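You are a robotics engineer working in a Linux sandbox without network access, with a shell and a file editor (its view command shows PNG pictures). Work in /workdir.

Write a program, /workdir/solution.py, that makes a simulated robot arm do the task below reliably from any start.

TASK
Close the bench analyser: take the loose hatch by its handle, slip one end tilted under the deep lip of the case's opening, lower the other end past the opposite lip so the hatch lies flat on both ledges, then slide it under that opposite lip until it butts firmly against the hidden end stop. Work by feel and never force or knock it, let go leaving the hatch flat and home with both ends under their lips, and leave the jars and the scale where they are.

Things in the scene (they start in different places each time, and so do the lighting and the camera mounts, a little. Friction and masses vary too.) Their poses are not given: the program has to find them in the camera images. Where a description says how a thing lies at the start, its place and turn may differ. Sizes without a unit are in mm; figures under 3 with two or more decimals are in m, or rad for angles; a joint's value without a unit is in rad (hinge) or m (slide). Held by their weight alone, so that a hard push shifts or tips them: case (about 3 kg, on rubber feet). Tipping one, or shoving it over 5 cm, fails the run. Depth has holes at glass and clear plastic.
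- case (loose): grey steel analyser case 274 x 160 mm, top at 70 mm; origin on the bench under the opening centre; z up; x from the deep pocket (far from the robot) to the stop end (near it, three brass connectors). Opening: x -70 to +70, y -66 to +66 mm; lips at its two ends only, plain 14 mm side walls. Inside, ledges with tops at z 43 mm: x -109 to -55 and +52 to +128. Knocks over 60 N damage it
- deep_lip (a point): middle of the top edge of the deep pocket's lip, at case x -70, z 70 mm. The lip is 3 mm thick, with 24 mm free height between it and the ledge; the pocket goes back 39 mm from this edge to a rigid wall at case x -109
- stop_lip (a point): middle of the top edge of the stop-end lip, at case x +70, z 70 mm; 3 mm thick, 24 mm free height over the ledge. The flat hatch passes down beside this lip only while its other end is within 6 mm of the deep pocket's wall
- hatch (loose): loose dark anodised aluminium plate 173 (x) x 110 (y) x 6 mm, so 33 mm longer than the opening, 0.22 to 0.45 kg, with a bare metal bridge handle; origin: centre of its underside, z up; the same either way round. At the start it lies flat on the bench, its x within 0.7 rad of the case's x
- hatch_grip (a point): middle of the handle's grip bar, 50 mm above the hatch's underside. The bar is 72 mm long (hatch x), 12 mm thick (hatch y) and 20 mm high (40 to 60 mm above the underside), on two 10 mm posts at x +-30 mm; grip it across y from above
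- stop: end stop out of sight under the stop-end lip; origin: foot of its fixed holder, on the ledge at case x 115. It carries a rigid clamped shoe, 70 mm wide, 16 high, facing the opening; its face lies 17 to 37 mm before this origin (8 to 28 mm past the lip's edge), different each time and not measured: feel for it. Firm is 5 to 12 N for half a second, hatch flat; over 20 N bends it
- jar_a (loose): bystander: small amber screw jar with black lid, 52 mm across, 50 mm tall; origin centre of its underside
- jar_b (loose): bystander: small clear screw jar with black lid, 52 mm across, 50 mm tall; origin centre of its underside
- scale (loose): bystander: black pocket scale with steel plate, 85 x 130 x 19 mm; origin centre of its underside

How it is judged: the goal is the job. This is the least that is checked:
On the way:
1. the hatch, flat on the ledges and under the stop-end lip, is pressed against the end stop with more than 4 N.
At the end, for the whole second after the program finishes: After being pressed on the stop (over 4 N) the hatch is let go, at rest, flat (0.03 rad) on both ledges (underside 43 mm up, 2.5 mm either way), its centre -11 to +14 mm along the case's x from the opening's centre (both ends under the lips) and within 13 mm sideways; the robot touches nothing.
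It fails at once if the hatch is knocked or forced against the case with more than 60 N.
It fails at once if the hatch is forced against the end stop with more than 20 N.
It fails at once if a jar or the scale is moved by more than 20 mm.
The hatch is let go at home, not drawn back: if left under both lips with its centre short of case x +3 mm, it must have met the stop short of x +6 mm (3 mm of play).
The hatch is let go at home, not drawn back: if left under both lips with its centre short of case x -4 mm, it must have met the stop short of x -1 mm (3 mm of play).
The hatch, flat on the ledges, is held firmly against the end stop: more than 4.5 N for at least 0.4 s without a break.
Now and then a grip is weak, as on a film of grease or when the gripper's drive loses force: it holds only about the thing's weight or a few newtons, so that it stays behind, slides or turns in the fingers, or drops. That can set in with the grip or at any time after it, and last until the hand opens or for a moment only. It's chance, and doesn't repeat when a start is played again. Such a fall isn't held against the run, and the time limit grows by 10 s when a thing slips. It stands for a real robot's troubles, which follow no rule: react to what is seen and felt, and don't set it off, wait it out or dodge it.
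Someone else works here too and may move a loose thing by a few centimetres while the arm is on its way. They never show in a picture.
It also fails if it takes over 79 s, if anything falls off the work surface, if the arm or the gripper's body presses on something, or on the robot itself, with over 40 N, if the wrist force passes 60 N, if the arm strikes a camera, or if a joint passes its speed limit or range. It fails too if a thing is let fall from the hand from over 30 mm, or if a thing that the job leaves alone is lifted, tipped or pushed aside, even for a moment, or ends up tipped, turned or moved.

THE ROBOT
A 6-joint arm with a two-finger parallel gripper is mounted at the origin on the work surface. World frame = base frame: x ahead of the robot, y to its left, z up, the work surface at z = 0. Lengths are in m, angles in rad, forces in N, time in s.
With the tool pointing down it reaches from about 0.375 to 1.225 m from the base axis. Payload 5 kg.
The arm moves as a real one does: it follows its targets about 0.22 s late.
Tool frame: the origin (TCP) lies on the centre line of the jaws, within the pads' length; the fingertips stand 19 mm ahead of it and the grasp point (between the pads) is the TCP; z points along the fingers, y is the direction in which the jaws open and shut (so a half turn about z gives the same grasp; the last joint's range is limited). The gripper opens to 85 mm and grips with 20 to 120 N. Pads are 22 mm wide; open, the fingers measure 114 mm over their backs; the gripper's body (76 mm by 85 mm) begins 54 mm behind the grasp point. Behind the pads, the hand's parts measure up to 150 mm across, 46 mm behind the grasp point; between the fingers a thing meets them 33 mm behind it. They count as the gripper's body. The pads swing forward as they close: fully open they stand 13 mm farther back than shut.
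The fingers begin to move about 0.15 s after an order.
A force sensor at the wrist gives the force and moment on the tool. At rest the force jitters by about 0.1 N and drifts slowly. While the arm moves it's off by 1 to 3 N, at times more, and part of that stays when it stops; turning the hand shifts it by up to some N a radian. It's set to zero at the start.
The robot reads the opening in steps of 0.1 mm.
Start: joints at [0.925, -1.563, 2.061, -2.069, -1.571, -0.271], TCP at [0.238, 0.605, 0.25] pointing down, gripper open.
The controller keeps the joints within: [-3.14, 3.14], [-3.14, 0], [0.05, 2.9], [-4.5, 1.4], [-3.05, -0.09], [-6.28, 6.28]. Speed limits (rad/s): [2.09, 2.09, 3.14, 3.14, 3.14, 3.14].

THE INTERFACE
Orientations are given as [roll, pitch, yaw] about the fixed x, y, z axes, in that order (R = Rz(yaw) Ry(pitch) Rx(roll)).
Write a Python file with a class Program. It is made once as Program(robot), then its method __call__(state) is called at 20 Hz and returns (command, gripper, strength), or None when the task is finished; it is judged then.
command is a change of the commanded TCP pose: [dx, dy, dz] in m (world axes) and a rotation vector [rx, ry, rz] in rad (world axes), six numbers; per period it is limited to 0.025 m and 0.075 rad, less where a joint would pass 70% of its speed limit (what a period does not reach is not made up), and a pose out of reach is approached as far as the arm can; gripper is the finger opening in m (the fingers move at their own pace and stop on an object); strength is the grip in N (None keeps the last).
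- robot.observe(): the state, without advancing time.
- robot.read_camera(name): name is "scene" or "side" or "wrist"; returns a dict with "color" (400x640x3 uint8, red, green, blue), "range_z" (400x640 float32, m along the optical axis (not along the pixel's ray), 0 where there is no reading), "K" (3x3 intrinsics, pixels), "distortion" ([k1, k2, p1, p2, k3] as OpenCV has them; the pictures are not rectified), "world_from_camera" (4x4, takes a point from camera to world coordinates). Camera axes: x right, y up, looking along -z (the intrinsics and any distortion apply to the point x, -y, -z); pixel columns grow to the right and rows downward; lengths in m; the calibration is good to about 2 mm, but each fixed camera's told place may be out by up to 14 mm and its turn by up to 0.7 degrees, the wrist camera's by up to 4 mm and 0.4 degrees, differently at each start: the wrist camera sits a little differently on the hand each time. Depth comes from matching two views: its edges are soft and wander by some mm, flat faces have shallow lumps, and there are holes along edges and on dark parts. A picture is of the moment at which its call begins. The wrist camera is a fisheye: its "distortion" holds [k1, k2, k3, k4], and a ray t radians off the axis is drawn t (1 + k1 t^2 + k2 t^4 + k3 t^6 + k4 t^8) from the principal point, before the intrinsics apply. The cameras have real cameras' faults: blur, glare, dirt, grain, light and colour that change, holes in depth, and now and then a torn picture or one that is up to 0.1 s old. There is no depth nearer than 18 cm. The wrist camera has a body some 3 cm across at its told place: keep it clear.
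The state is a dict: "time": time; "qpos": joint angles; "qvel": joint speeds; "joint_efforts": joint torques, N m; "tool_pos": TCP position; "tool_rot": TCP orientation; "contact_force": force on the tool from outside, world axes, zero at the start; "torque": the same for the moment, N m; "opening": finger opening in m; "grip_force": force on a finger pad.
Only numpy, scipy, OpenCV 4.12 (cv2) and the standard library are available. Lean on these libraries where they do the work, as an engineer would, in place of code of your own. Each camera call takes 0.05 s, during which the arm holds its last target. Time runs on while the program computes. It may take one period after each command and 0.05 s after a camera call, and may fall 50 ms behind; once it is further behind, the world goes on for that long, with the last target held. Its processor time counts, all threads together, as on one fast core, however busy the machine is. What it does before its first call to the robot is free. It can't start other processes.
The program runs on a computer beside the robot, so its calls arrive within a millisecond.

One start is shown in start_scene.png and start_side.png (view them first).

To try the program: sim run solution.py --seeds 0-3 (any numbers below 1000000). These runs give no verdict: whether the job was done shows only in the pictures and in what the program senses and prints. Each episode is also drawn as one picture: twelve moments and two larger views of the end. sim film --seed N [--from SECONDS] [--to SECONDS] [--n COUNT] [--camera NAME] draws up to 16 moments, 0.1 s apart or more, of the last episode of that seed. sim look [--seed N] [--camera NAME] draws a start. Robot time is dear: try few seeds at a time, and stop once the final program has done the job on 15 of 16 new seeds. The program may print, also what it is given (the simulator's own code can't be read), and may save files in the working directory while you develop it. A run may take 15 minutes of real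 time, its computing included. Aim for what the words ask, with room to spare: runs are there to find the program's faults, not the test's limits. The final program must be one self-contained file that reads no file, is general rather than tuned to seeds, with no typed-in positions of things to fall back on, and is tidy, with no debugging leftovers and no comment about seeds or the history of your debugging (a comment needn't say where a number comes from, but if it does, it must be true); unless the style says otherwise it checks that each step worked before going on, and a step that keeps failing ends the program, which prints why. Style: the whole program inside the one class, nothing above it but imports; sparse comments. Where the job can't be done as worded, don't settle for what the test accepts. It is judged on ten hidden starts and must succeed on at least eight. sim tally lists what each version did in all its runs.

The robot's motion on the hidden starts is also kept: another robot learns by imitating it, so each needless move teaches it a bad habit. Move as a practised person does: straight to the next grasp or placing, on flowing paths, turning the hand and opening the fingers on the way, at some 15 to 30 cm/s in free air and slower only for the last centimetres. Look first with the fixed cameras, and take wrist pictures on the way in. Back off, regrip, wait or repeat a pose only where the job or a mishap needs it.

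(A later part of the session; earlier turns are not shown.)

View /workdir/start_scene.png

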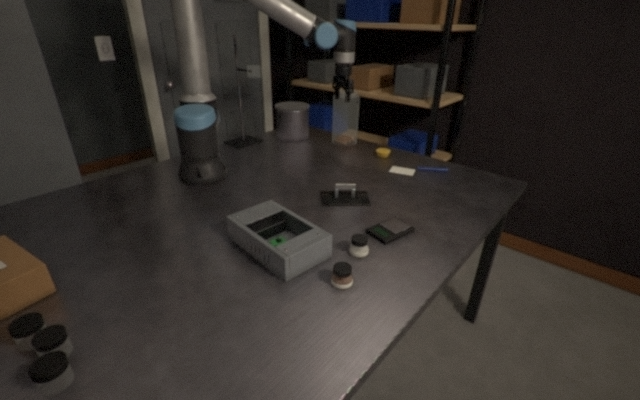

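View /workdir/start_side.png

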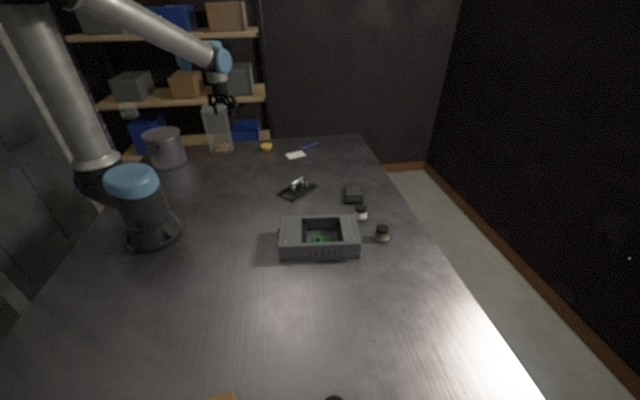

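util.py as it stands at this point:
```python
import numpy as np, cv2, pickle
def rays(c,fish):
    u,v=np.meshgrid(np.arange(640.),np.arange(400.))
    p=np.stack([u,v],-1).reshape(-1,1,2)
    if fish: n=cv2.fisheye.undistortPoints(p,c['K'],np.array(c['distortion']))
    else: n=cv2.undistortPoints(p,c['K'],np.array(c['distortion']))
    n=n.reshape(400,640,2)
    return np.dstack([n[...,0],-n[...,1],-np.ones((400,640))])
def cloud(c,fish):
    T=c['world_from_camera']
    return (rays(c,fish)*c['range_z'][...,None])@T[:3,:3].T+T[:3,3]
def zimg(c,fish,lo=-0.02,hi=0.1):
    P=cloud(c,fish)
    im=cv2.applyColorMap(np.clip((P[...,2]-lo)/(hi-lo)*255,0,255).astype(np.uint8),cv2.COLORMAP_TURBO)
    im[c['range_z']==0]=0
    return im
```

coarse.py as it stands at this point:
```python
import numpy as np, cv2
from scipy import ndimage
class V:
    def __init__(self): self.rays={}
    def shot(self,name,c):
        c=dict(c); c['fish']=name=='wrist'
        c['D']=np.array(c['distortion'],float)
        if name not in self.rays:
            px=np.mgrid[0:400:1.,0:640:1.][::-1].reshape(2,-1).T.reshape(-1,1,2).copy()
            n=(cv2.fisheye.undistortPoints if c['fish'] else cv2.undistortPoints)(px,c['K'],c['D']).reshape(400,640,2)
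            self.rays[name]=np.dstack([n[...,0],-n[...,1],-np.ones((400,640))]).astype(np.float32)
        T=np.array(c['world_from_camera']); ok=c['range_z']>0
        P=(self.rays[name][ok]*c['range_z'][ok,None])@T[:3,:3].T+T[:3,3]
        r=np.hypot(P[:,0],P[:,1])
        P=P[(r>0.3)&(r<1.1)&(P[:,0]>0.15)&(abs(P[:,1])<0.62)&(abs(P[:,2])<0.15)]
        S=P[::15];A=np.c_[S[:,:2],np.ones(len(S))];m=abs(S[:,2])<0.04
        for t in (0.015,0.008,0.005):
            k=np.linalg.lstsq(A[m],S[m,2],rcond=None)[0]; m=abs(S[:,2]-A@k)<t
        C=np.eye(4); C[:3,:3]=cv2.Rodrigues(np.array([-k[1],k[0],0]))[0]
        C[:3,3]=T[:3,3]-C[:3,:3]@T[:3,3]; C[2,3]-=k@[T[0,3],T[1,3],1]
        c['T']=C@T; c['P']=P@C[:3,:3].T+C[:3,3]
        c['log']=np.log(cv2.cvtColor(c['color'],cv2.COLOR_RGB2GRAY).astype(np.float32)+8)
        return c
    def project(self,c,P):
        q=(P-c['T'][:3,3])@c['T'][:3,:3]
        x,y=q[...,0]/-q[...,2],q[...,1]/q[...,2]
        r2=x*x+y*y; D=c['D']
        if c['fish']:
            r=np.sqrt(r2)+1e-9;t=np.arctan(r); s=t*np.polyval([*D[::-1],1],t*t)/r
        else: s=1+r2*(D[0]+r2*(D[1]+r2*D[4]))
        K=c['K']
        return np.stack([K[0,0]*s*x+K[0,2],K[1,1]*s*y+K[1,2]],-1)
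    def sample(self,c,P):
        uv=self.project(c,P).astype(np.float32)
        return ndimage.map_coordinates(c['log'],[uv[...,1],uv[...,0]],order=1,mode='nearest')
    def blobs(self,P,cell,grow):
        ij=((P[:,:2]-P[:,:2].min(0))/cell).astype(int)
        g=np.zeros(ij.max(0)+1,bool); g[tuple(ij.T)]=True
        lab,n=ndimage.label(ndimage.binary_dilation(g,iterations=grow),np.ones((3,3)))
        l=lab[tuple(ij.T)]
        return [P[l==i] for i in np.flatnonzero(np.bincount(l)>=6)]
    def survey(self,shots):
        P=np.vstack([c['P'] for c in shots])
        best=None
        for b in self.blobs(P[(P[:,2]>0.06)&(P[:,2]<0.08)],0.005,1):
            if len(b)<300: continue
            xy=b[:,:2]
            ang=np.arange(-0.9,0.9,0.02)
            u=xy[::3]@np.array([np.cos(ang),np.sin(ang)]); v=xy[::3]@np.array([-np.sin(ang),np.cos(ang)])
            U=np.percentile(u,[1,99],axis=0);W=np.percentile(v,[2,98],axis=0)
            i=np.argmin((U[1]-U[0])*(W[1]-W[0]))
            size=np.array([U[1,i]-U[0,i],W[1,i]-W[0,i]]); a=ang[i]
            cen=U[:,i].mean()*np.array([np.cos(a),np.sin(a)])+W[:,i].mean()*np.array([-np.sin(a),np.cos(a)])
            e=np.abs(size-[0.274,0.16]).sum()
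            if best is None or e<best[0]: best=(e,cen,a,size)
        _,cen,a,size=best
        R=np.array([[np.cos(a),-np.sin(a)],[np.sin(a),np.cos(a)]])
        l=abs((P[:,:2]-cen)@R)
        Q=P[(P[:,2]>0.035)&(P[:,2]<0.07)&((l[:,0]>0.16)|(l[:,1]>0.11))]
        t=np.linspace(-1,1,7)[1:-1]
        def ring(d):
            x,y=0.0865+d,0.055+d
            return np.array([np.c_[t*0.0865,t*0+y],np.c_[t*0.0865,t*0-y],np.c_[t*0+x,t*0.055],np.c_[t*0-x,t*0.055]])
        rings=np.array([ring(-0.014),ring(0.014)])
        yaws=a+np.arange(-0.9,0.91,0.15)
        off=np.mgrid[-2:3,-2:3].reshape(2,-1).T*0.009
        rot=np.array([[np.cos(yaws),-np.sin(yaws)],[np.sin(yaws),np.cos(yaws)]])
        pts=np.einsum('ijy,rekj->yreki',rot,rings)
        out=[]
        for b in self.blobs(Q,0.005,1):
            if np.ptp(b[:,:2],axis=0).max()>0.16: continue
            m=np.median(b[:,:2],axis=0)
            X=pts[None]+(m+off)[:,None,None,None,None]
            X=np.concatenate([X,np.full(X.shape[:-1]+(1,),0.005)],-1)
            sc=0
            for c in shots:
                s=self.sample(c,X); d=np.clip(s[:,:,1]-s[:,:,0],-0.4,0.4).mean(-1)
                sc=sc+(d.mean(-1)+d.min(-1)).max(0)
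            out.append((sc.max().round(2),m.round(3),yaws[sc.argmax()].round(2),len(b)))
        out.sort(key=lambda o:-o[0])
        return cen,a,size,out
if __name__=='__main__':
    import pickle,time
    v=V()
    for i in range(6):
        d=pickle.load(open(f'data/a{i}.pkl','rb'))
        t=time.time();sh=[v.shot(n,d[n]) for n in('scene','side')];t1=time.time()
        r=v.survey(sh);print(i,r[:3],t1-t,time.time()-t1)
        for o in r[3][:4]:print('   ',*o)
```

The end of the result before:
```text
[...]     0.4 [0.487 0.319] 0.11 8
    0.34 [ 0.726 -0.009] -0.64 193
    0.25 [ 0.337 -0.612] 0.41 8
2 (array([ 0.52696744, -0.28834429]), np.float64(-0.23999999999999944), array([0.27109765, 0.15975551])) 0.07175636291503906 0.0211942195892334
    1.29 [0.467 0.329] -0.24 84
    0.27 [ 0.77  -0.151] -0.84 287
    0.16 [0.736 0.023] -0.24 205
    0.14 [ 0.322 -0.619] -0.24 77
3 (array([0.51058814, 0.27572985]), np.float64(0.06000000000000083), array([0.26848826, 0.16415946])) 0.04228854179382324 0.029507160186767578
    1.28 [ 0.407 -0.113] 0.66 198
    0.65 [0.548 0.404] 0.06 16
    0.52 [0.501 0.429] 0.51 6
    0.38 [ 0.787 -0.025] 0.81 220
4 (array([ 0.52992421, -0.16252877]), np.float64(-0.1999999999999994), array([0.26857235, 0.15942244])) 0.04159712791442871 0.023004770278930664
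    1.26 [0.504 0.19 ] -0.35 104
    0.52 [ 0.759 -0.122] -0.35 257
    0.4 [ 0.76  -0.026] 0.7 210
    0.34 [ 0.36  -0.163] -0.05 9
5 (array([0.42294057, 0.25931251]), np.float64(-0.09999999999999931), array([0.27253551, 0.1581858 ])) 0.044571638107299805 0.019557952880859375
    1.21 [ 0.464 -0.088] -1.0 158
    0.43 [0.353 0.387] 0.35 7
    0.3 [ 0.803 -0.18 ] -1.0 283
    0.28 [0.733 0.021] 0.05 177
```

```bash
cd /workdir; cat > cap2.py <<'E'
import numpy as np, pickle, os
from scipy.spatial.transform import Rotation as Ro
exec(open('/workdir/coarse.py').read().split("if __name__")[0])
class Program:
    def __init__(s, robot):
        s.r=robot; s.g=s.run(); s.v=V(); s.shots=[]; s.log=[]; s.op=0.085; s.tag=''
    def __call__(s, st):
        s.st=st; s.log.append((s.tag,st,getattr(s,'p',None)))
        o=next(s.g,None)
        if o is None:
            pickle.dump((s.shots,s.log,s.sv),open(f'/workdir/data/b_{s.sv[0][0]:.3f}.pkl','wb'))
        return o
    def snap(s):
        st=s.r.observe(); c=s.r.read_camera('wrist'); s.shots.append((s.tag,st,c)); return c
    def go(s,p,R,T,every=0):
        p0,R0,t0=s.p.copy(),s.R,s.st['time']; w=(R*R0.inv()).as_rotvec(); k=0
        while True:
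            k+=1
            if every and k%every==0: s.snap()
            u=min(1,(s.r.observe()['time']+0.05-t0)/T); u=u*u*(3-2*u)
            d=p0+(np.array(p)-p0)*u-s.p; r=(Ro.from_rotvec(w*u)*R0*s.R.inv()).as_rotvec()
            f=min(1,0.025/(np.linalg.norm(d)+1e-9),0.07/(np.linalg.norm(r)+1e-9)); d*=f;r*=f
            s.p=s.p+d; s.R=Ro.from_rotvec(r)*s.R
            yield np.r_[d,r],s.op,80
            if u>=1 and f==1: return
    def run(s):
        s.p=s.st['tool_pos'].copy(); s.R=Ro.from_euler('xyz',s.st['tool_rot'])
        s.sv=cen,a,_,out=s.v.survey([s.v.shot(n,s.r.read_camera(n)) for n in('scene','side')])
        h,y=out[0][1],out[0][2]
        D=lambda y,t=0:Ro.from_euler('ZYX',[y,t,np.pi])
        yield np.zeros(6),s.op,80
        s.tag='app'; s.op=0.06
        yield from s.go([*h,0.16],D(y),3,5)
        yield from s.go(s.p,s.R,0.5)
        P=s.v.shot('wrist',s.snap())['P']
        b=P[(np.hypot(*(P[:,:2]-h).T)<0.07)&(P[:,2]>0.052)&(P[:,2]<0.068)]
        h=b[:,:2].mean(0); e=np.linalg.eigh(np.cov(b[:,:2].T))[1][:,1]; y=np.arctan(e[1]/e[0]); print(h,y,len(b))
        s.tag='down'
        yield from s.go([*h,0.05],D(y),1.2,4)
        yield from s.go(s.p,s.R,0.4); s.snap()
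        s.op=0.0; s.tag='grip'
        yield from s.go(s.p,s.R,1.2); s.snap()
        s.tag='press'
        for i in range(60):
            if s.st['contact_force'][2]>14: break
            yield from s.go(s.p-[0,0,0.0001],s.R,0.01)
        yield from s.go(s.p,s.R,1.0)
        s.tag='lift'
        yield from s.go([*h,0.15],s.R,1.0,4)
        s.tag='carry'
        x=np.array([np.cos(a),np.sin(a)])
        yield from s.go([*(cen+0.0*x),0.165],D(a,0.25),2.2,3)
        s.tag='hover'
        yield from s.go(s.p,s.R,0.6); s.snap()
        yield from s.go([*(cen+0.0*x),0.150],D(a,0.25),0.6)
        yield from s.go(s.p,s.R,0.6); s.snap()
E
sim run cap2.py --seeds 0-1; ls data pics
```

```text
seed 0: ran (14.5 s, 0.15 s of it while the program computed)
  peaks (forces smoothed over 0.04 s; joint_speed as a share of its limit): {'wrist_N': 21.28, 'joint_speed': 0.33}
  printed:
    [0.50018661 0.34144456] 0.24168221376225224 1108
seed 1: ran (14.55 s, 0.25 s of it while the program computed)
  peaks (forces smoothed over 0.04 s; joint_speed as a share of its limit): {'wrist_N': 20.05, 'joint_speed': 0.44}
  printed:
    [ 0.6181279  -0.11628383] 0.317381472914858 1198
seed 0 drawn, picture: /workdir/pics/film_8_0.png
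seed 1 drawn, picture: /workdir/pics/film_8_1.png
2 run
data:
a0.pkl
a1.pkl
a2.pkl
a3.pkl
a4.pkl
a5.pkl
b_0.553.pkl
b_0.558.pkl

pics:
a.png
b.png
film_8_0.png
film_8_1.png
```

```bash
cd /workdir; python3 - <<'E'
from util import *
np.set_printoptions(precision=4,suppress=True,linewidth=200)
for k,f in enumerate(('data/b_0.553.pkl','data/b_0.558.pkl')):
    sh,log,sv=pickle.load(open(f,'rb'))
    print([(i,t,round(s['time'],2)) for i,(t,s,c) in enumerate(sh)])
    idx=np.linspace(4,len(sh)-1,15).astype(int)
    ims=[cv2.putText(sh[i][2]['color'][...,::-1].copy(),f'{i} {sh[i][0]}',(5,20),0,0.7,(0,255,0),2) for i in idx]
    cv2.imwrite(f'pics/w{k}.png',np.vstack([np.hstack(ims[i:i+3]) for i in range(0,15,3)]))
    if k==0:
      for j,(t,s,p) in enumerate(log):
        if p is not None and (t in('grip','press','lift') or j%4==0): print(t,round(s['time'],2),(s['tool_pos']-p)*1000,round(p[2]*1000,2),s['contact_force'].round(2),s['torque'].round(3),round(s['opening'],4),round(s['grip_force'],1))
E
```

View /workdir/pics/w0.png

View /workdir/pics/w1.png

```text
[(0, 'app', 0.5), (1, 'app', 0.8), (2, 'app', 1.1), (3, 'app', 1.4), (4, 'app', 1.7), (5, 'app', 2.0), (6, 'app', 2.3), (7, 'app', 2.6), (8, 'app', 2.9), (9, 'app', 3.2), (10, 'app', 3.8), (11, 'down', 4.0), (12, 'down', 4.25), (13, 'down', 4.5), (14, 'down', 4.75), (15, 'down', 5.4), (16, 'grip', 6.6), (17, 'lift', 8.3), (18, 'lift', 8.55), (19, 'lift', 8.8), (20, 'lift', 9.05), (21, 'carry', 9.25), (22, 'carry', 9.45), (23, 'carry', 9.65), (24, 'carry', 9.85), (25, 'carry', 10.05), (26, 'carry', 10.25), (27, 'carry', 10.45), (28, 'carry', 10.65), (29, 'carry', 10.85), (30, 'carry', 11.05), (31, 'carry', 11.25), (32, 'hover', 11.95), (33, 'hover', 13.15)]
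app 0.45 [-1.7883  1.8326  0.6668] 249.68 [0.11 0.11 0.27] [0.029 0.015 0.021] 0.085 0.0
app 0.7 [-9.2231  9.2393  3.2767] 245.94 [-1.07  0.35  0.21] [0.044 0.051 0.003] 0.06 0.0
app 0.95 [-16.2648  16.2962   5.6976] 239.45 [-0.81 -0.33 -0.49] [ 0.069  0.073 -0.012] 0.06 0.0
app 1.2 [-21.1007  21.2673   7.4357] 230.82 [ 2.3   0.52 -0.68] [-0.071 -0.107 -0.009] 0.06 0.0
app 1.4 [-24.5156  24.8184   8.6801] 222.8 [ 1.23  1.55 -0.73] [-0.004 -0.05  -0.014] 0.06 0.0
app 1.65 [-27.4956  27.9043   9.7312] 211.92 [2.08 0.53 1.6 ] [ 0.002 -0.057 -0.02 ] 0.06 0.0
app 1.9 [-28.9088  29.3509  10.229 ] 200.66 [ 2.94 -0.86  0.2 ] [ 0.008 -0.045 -0.008] 0.06 0.0
app 2.15 [-28.1902  28.5767   9.9062] 189.64 [ 1.73 -0.08 -0.56] [ 0.028 -0.019 -0.023] 0.06 0.0
app 2.4 [-25.2395  25.7062   8.9088] 179.51 [ 4.63 -3.04 -1.21] [-0.184 -0.248 -0.044] 0.06 0.0
app 2.6 [-22.7636  23.1788   8.0345] 172.46 [ 3.66 -3.79 -0.18] [-0.115 -0.172 -0.037] 0.06 0.0
app 2.85 [-18.1471  18.4035   6.3953] 165.49 [ 5.02 -4.25  0.75] [-0.117 -0.165 -0.042] 0.06 0.0
app 3.1 [-11.6089  11.7622   4.1135] 161.15 [ 5.55 -2.36  0.46] [-0.119 -0.16  -0.05 ] 0.06 0.0
app 3.35 [-3.4372  3.4765  1.1871] 160.0 [ 4.72 -4.72  0.17] [-0.146 -0.17  -0.055] 0.06 0.0
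app 3.55 [-0.5471  0.5922  0.2414] 160.0 [ 5.06 -4.14 -0.26] [-0.142 -0.171 -0.048] 0.06 0.0
app 3.75 [-0.0803  0.107   0.0594] 160.0 [ 4.86 -3.77 -0.35] [-0.134 -0.161 -0.056] 0.06 0.0
down 4.0 [-0.1667  0.4331  7.6754] 151.85 [ 4.28 -3.48  0.16] [-0.121 -0.153 -0.059] 0.06 0.0
down 4.25 [-0.4127  1.2659 22.8329] 125.2 [ 4.96 -4.68  1.12] [-0.121 -0.159 -0.054] 0.06 0.0
down 4.5 [-0.516   1.6341 29.7241] 91.38 [ 5.05 -3.67 -0.43] [-0.134 -0.16  -0.047] 0.06 0.0
down 4.75 [-0.4367  1.4378 26.1416] 62.33 [ 4.3  -5.    0.87] [-0.129 -0.167 -0.042] 0.06 0.0
down 5.0 [-0.2749  0.6489 11.8193] 50.0 [ 5.59 -4.33 -0.21] [-0.126 -0.165 -0.054] 0.06 0.0
down 5.2 [-0.152   0.0841  2.0376] 50.0 [ 4.68 -4.34 -0.68] [-0.132 -0.147 -0.04 ] 0.06 0.0
down 5.4 [-0.0229  0.0195  0.2958] 50.0 [ 4.62 -3.41 -0.33] [-0.118 -0.17  -0.046] 0.06 0.0
grip 5.5 [-0.0186  0.0218  0.1086] 50.0 [ 4.59 -3.8  -0.17] [-0.136 -0.183 -0.05 ] 0.06 0.0
grip 5.55 [-0.0172  0.0006  0.0628] 50.0 [ 4.88 -3.81  0.4 ] [-0.117 -0.177 -0.056] 0.06 0.0
grip 5.6 [0.0182 0.0082 0.051 ] 50.0 [ 4.67 -4.   -0.04] [-0.122 -0.165 -0.048] 0.06 0.0
grip 5.65 [0.0215 0.0164 0.0454] 50.0 [ 4.69 -3.59  0.08] [-0.129 -0.188 -0.048] 0.0542 0.0
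grip 5.7 [0.0014 0.0092 0.0229] 50.0 [ 4.66 -3.54 -0.06] [-0.11  -0.173 -0.042] 0.0468 0.0
grip 5.75 [-0.011   0.0196  0.0138] 50.0 [ 4.84 -3.76 -0.15] [-0.136 -0.17  -0.035] 0.0393 0.0
grip 5.8 [-0.0119  0.0268  0.02  ] 50.0 [ 4.8  -3.63 -0.18] [-0.122 -0.175 -0.04 ] 0.0317 0.0
grip 5.85 [0.0048 0.0401 0.0313] 50.0 [ 4.81 -3.79 -0.03] [-0.13  -0.173 -0.041] 0.0242 0.0
grip 5.9 [0.0049 0.0054 0.0089] 50.0 [ 4.82 -3.71  0.06] [-0.124 -0.155 -0.047] 0.0167 0.0
grip 5.95 [0.1413 0.0564 0.1548] 50.0 [ 7.45 -1.95  1.59] [ 0.234 -0.515 -0.064] 0.0107 80.4
grip 6.0 [0.2123 0.0859 0.1942] 50.0 [ 5.19 -3.51  2.68] [-0.075 -0.138 -0.038] 0.0107 81.0
grip 6.05 [0.2374 0.0954 0.2184] 50.0 [ 5.04 -3.7   2.89] [-0.078 -0.217 -0.038] 0.0107 81.0
grip 6.1 [0.2182 0.1083 0.2096] 50.0 [ 5.13 -3.36  2.95] [-0.081 -0.205 -0.024] 0.0107 81.0
grip 6.15 [0.2316 0.0869 0.2228] 50.0 [ 5.29 -3.67  2.69] [-0.084 -0.213 -0.038] 0.0107 81.0
grip 6.2 [0.2215 0.1047 0.2231] 50.0 [ 5.11 -3.49  2.92] [-0.087 -0.206 -0.048] 0.0107 81.0
grip 6.25 [0.2433 0.1007 0.2293] 50.0 [ 5.03 -3.49  2.88] [-0.08  -0.204 -0.032] 0.0107 81.0
grip 6.3 [0.2363 0.095  0.2226] 50.0 [ 5.02 -3.58  2.85] [-0.078 -0.196 -0.025] 0.0107 81.0
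grip 6.35 [0.2529 0.0955 0.2445] 50.0 [ 5.13 -3.47  2.99] [-0.087 -0.207 -0.044] 0.0107 81.0
grip 6.4 [0.2532 0.1068 0.2349] 50.0 [ 5.   -3.69  2.78] [-0.081 -0.217 -0.031] 0.0107 81.0
grip 6.45 [0.2169 0.0945 0.208 ] 50.0 [ 5.01 -3.51  2.81] [-0.07  -0.196 -0.047] 0.0107 81.0
grip 6.5 [0.233  0.0846 0.2043] 50.0 [ 5.22 -3.38  2.83] [-0.08  -0.206 -0.039] 0.0107 81.0
grip 6.55 [0.2362 0.0967 0.2183] 50.0 [ 5.15 -3.62  2.79] [-0.084 -0.211 -0.055] 0.0107 81.0
grip 6.6 [0.2399 0.0814 0.2122] 50.0 [ 5.14 -3.63  2.9 ] [-0.084 -0.205 -0.022] 0.0107 81.0
press 6.7 [0.2208 0.0928 0.3146] 49.9 [ 5.07 -3.54  2.83] [-0.068 -0.223 -0.052] 0.0107 81.0
press 6.75 [0.2187 0.0798 0.4224] 49.8 [ 5.1  -3.52  3.46] [-0.093 -0.147 -0.042] 0.0107 81.0
press 6.8 [0.2267 0.1032 0.4945] 49.7 [ 3.96 -4.05  5.22] [-0.202  0.108 -0.041] 0.0107 81.1
press 6.85 [0.2351 0.1017 0.5927] 49.6 [ 3.76 -4.34  6.62] [-0.258  0.233 -0.043] 0.0107 81.3
press 6.9 [0.2812 0.1064 0.6754] 49.5 [ 3.1  -4.46  8.  ] [-0.271  0.278 -0.057] 0.0107 81.5
press 6.95 [0.3646 0.1359 0.7696] 49.4 [ 3.02 -4.22  9.31] [-0.271  0.347 -0.051] 0.0107 81.7
press 7.0 [0.4186 0.1626 0.8514] 49.3 [ 2.85 -4.11 10.65] [-0.313  0.438 -0.056] 0.0107 81.9
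press 7.05 [0.5069 0.1601 0.9321] 49.2 [ 2.69 -4.69 12.34] [-0.341  0.485 -0.029] 0.0107 82.2
press 7.1 [0.5561 0.2019 1.0022] 49.1 [ 2.38 -4.34 13.85] [-0.352  0.566 -0.058] 0.0107 82.4
press 7.15 [0.6382 0.2454 1.106 ] 49.0 [ 2.07 -4.53 15.36] [-0.401  0.649 -0.028] 0.0107 82.7
press 7.2 [0.7566 0.274  1.1052] 49.0 [ 1.78 -4.59 16.94] [-0.426  0.719 -0.042] 0.0107 82.9
press 7.25 [0.8091 0.2895 1.0664] 49.0 [ 1.53 -4.71 18.21] [-0.447  0.789 -0.033] 0.0107 83.1
press 7.3 [0.8762 0.3222 1.0788] 49.0 [ 1.57 -4.73 19.25] [-0.456  0.841 -0.055] 0.0107 83.3
press 7.35 [0.9179 0.318  1.0486] 49.0 [ 1.62 -4.62 20.11] [-0.463  0.872 -0.055] 0.0107 83.4
press 7.4 [0.9416 0.3469 1.0587] 49.0 [ 1.36 -4.95 20.37] [-0.466  0.883 -0.049] 0.0107 83.4
press 7.45 [0.9733 0.3583 1.061 ] 49.0 [ 1.47 -4.93 20.55] [-0.462  0.887 -0.039] 0.0107 83.4
press 7.5 [0.9622 0.3518 1.0515] 49.0 [ 1.41 -5.1  20.53] [-0.491  0.89  -0.04 ] 0.0107 83.5
press 7.55 [1.0078 0.365  1.064 ] 49.0 [ 1.31 -4.9  20.74] [-0.486  0.909 -0.046] 0.0107 83.5
press 7.6 [1.0072 0.3512 1.067 ] 49.0 [ 1.13 -5.06 20.87] [-0.501  0.943 -0.045] 0.0107 83.5
press 7.65 [0.9844 0.3531 1.0378] 49.0 [ 1.19 -5.12 20.96] [-0.504  0.959 -0.036] 0.0107 83.5
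press 7.7 [0.9779 0.3507 1.0567] 49.0 [ 1.1  -5.11 21.  ] [-0.509  0.952 -0.039] 0.0107 83.5
press 7.75 [1.0225 0.3631 1.0617] 49.0 [ 1.05 -4.99 20.76] [-0.491  0.954 -0.039] 0.0107 83.5
press 7.8 [1.0317 0.3572 1.0835] 49.0 [ 1.3  -4.92 20.9 ] [-0.492  0.972 -0.041] 0.0107 83.5
press 7.85 [1.0158 0.3573 1.0764] 49.0 [ 1.06 -5.1  20.83] [-0.497  0.965 -0.059] 0.0107 83.5
press 7.9 [0.9765 0.3706 1.056 ] 49.0 [ 1.02 -4.93 20.81] [-0.53   0.97  -0.052] 0.0107 83.5
press 7.95 [1.0318 0.3774 1.079 ] 49.0 [ 1.26 -4.96 20.9 ] [-0.522  0.96  -0.034] 0.0107 83.5
press 8.0 [0.9909 0.36   1.0373] 49.0 [ 1.17 -4.89 20.93] [-0.505  0.961 -0.049] 0.0107 83.5
press 8.05 [1.0035 0.346  1.0578] 49.0 [ 1.22 -4.82 20.76] [-0.51   0.965 -0.039] 0.0107 83.5
press 8.1 [1.0099 0.3619 1.0586] 49.0 [ 1.34 -4.76 21.05] [-0.519  0.958 -0.05 ] 0.0107 83.5
press 8.15 [1.0097 0.3693 1.067 ] 49.0 [ 1.17 -4.83 21.02] [-0.524  0.959 -0.06 ] 0.0107 83.5
lift 8.2 [0.9671 0.3535 0.2942] 49.73 [ 1.27 -5.1  20.86] [-0.52   0.971 -0.037] 0.0107 83.5
lift 8.25 [ 0.9896  0.3575 -1.7561] 51.83 [ 2.61 -4.47 18.31] [-0.343  0.569 -0.04 ] 0.0107 83.4
lift 8.3 [ 0.9399  0.3259 -4.9718] 55.14 [ 6.79 -3.12  6.63] [ 0.038 -0.465 -0.045] 0.0107 81.9
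lift 8.4 [ -0.0646  -0.0002 -13.6732] 64.78 [ 4.57 -4.11 -2.11] [-0.126 -0.111 -0.052] 0.0107 80.4
lift 8.45 [ -0.1969  -0.0304 -18.3013] 70.82 [ 4.24 -3.75 -3.08] [-0.138 -0.172 -0.049] 0.0107 80.4
lift 8.5 [ -0.352   -0.1264 -22.2177] 77.46 [ 4.75 -3.62 -3.37] [-0.137 -0.15  -0.057] 0.0107 80.4
lift 8.55 [ -0.3058  -0.0987 -25.1164] 84.55 [ 5.06 -4.23 -3.4 ] [-0.106 -0.167 -0.037] 0.0107 80.4
lift 8.65 [ -0.1176  -0.0301 -29.382 ] 99.5 [ 4.7  -5.85 -3.  ] [-0.108 -0.161 -0.042] 0.0107 80.4
lift 8.7 [ -0.0349   0.009  -31.7321] 107.05 [ 4.93 -4.67 -2.98] [-0.117 -0.206 -0.039] 0.0107 80.4
lift 8.75 [ -0.1214  -0.0519 -32.8869] 114.45 [ 5.92 -3.47 -2.72] [-0.116 -0.137 -0.049] 0.0107 80.4
lift 8.8 [ -0.0632  -0.0188 -32.6802] 121.54 [ 5.53 -3.42 -3.12] [-0.107 -0.171 -0.045] 0.0107 80.4
lift 8.9 [  0.1742   0.0795 -30.2856] 134.22 [ 4.86 -4.61 -1.74] [-0.14  -0.163 -0.065] 0.0107 80.4
lift 8.95 [  0.2341   0.1118 -29.1833] 139.5 [ 3.09 -4.65 -3.33] [-0.114 -0.177 -0.044] 0.0107 80.4
lift 9.0 [  0.0582   0.0476 -27.0385] 143.86 [ 4.53 -4.77 -1.62] [-0.136 -0.126 -0.043] 0.0107 80.4
lift 9.05 [  0.1019   0.0569 -23.5654] 147.17 [ 3.82 -4.74 -1.52] [-0.131 -0.153 -0.046] 0.0107 80.4
lift 9.15 [  0.2007   0.0716 -14.5865] 150.0 [ 5.43 -3.82 -1.07] [-0.109 -0.169 -0.066] 0.0107 80.4
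carry 9.35 [-1.1072 11.0986 -3.2304] 150.35 [ 5.2  -3.71 -2.07] [-0.11  -0.177 -0.06 ] 0.0107 80.4
carry 9.6 [-3.9186 37.6286 -1.5235] 151.63 [ 6.08 -2.72 -0.65] [ 0.166 -0.153 -0.029] 0.0107 80.3
carry 9.85 [-5.8093 59.4001 -1.9081] 153.59 [ 4.27 -2.6  -1.62] [ 0.106 -0.22  -0.049] 0.0107 80.3
carry 10.15 [-5.6567 64.9043 -2.0667] 156.21 [ 5.54 -4.41 -4.49] [-0.529 -0.459 -0.025] 0.0107 80.3
carry 10.4 [-6.72   78.4585 -2.4276] 158.96 [ 3.96 -3.66 -2.19] [-0.125 -0.477 -0.052] 0.0107 80.2
carry 10.65 [-6.6395 77.4439 -2.4242] 161.41 [ 5.92 -5.54 -1.78] [-0.023 -0.535 -0.072] 0.0107 80.2
carry 10.95 [-4.8322 58.4454 -1.7728] 163.69 [ 7.26 -9.79 -3.63] [-0.693 -0.787  0.034] 0.0107 80.3
carry 11.2 [-3.0576 36.0562 -1.0933] 164.8 [ 3.63 -5.15 -4.58] [-0.39  -0.781 -0.033] 0.0107 80.2
hover 11.45 [-0.7283  8.6468 -0.3449] 165.0 [ 5.1  -8.03 -5.09] [-0.525 -0.848 -0.001] 0.0107 80.2
hover 11.65 [-0.1729  1.4287 -0.1971] 165.0 [ 5.24 -6.77 -3.37] [-0.442 -0.843 -0.037] 0.0107 80.2
hover 11.85 [-0.1009  0.264  -0.1265] 165.0 [ 5.   -6.83 -3.72] [-0.414 -0.859 -0.029] 0.0107 80.2
hover 12.1 [-0.1197  0.1331  2.1663] 162.66 [ 5.12 -6.77 -3.96] [-0.395 -0.838 -0.032] 0.0107 80.2
hover 12.3 [-0.0538  0.0718  6.5034] 155.64 [ 4.8  -6.43 -3.96] [-0.395 -0.846 -0.033] 0.0107 80.2
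hover 12.5 [-0.0851  0.0862  5.6943] 150.3 [ 5.07 -6.13 -3.89] [-0.403 -0.845 -0.022] 0.0107 80.2
hover 12.7 [-0.1456  0.122   1.1962] 150.0 [ 5.06 -7.05 -4.01] [-0.416 -0.85  -0.044] 0.0107 80.2
hover 12.9 [-0.1279  0.0963  0.0496] 150.0 [ 5.19 -6.51 -3.74] [-0.406 -0.847 -0.013] 0.0107 80.2
hover 13.1 [-0.1181  0.1307 -0.1319] 150.0 [ 5.21 -6.67 -3.99] [-0.41  -0.848 -0.039] 0.0107 80.2
[(0, 'app', 0.6), (1, 'app', 0.9), (2, 'app', 1.2), (3, 'app', 1.5), (4, 'app', 1.8), (5, 'app', 2.1), (6, 'app', 2.4), (7, 'app', 2.7), (8, 'app', 3.0), (9, 'app', 3.3), (10, 'app', 3.9), (11, 'down', 4.1), (12, 'down', 4.35), (13, 'down', 4.6), (14, 'down', 4.85), (15, 'down', 5.5), (16, 'grip', 6.7), (17, 'lift', 8.35), (18, 'lift', 8.6), (19, 'lift', 8.85), (20, 'lift', 9.1), (21, 'carry', 9.3), (22, 'carry', 9.5), (23, 'carry', 9.7), (24, 'carry', 9.9), (25, 'carry', 10.1), (26, 'carry', 10.3), (27, 'carry', 10.5), (28, 'carry', 10.7), (29, 'carry', 10.9), (30, 'carry', 11.1), (31, 'carry', 11.3), (32, 'hover', 12.0), (33, 'hover', 13.2)]
```

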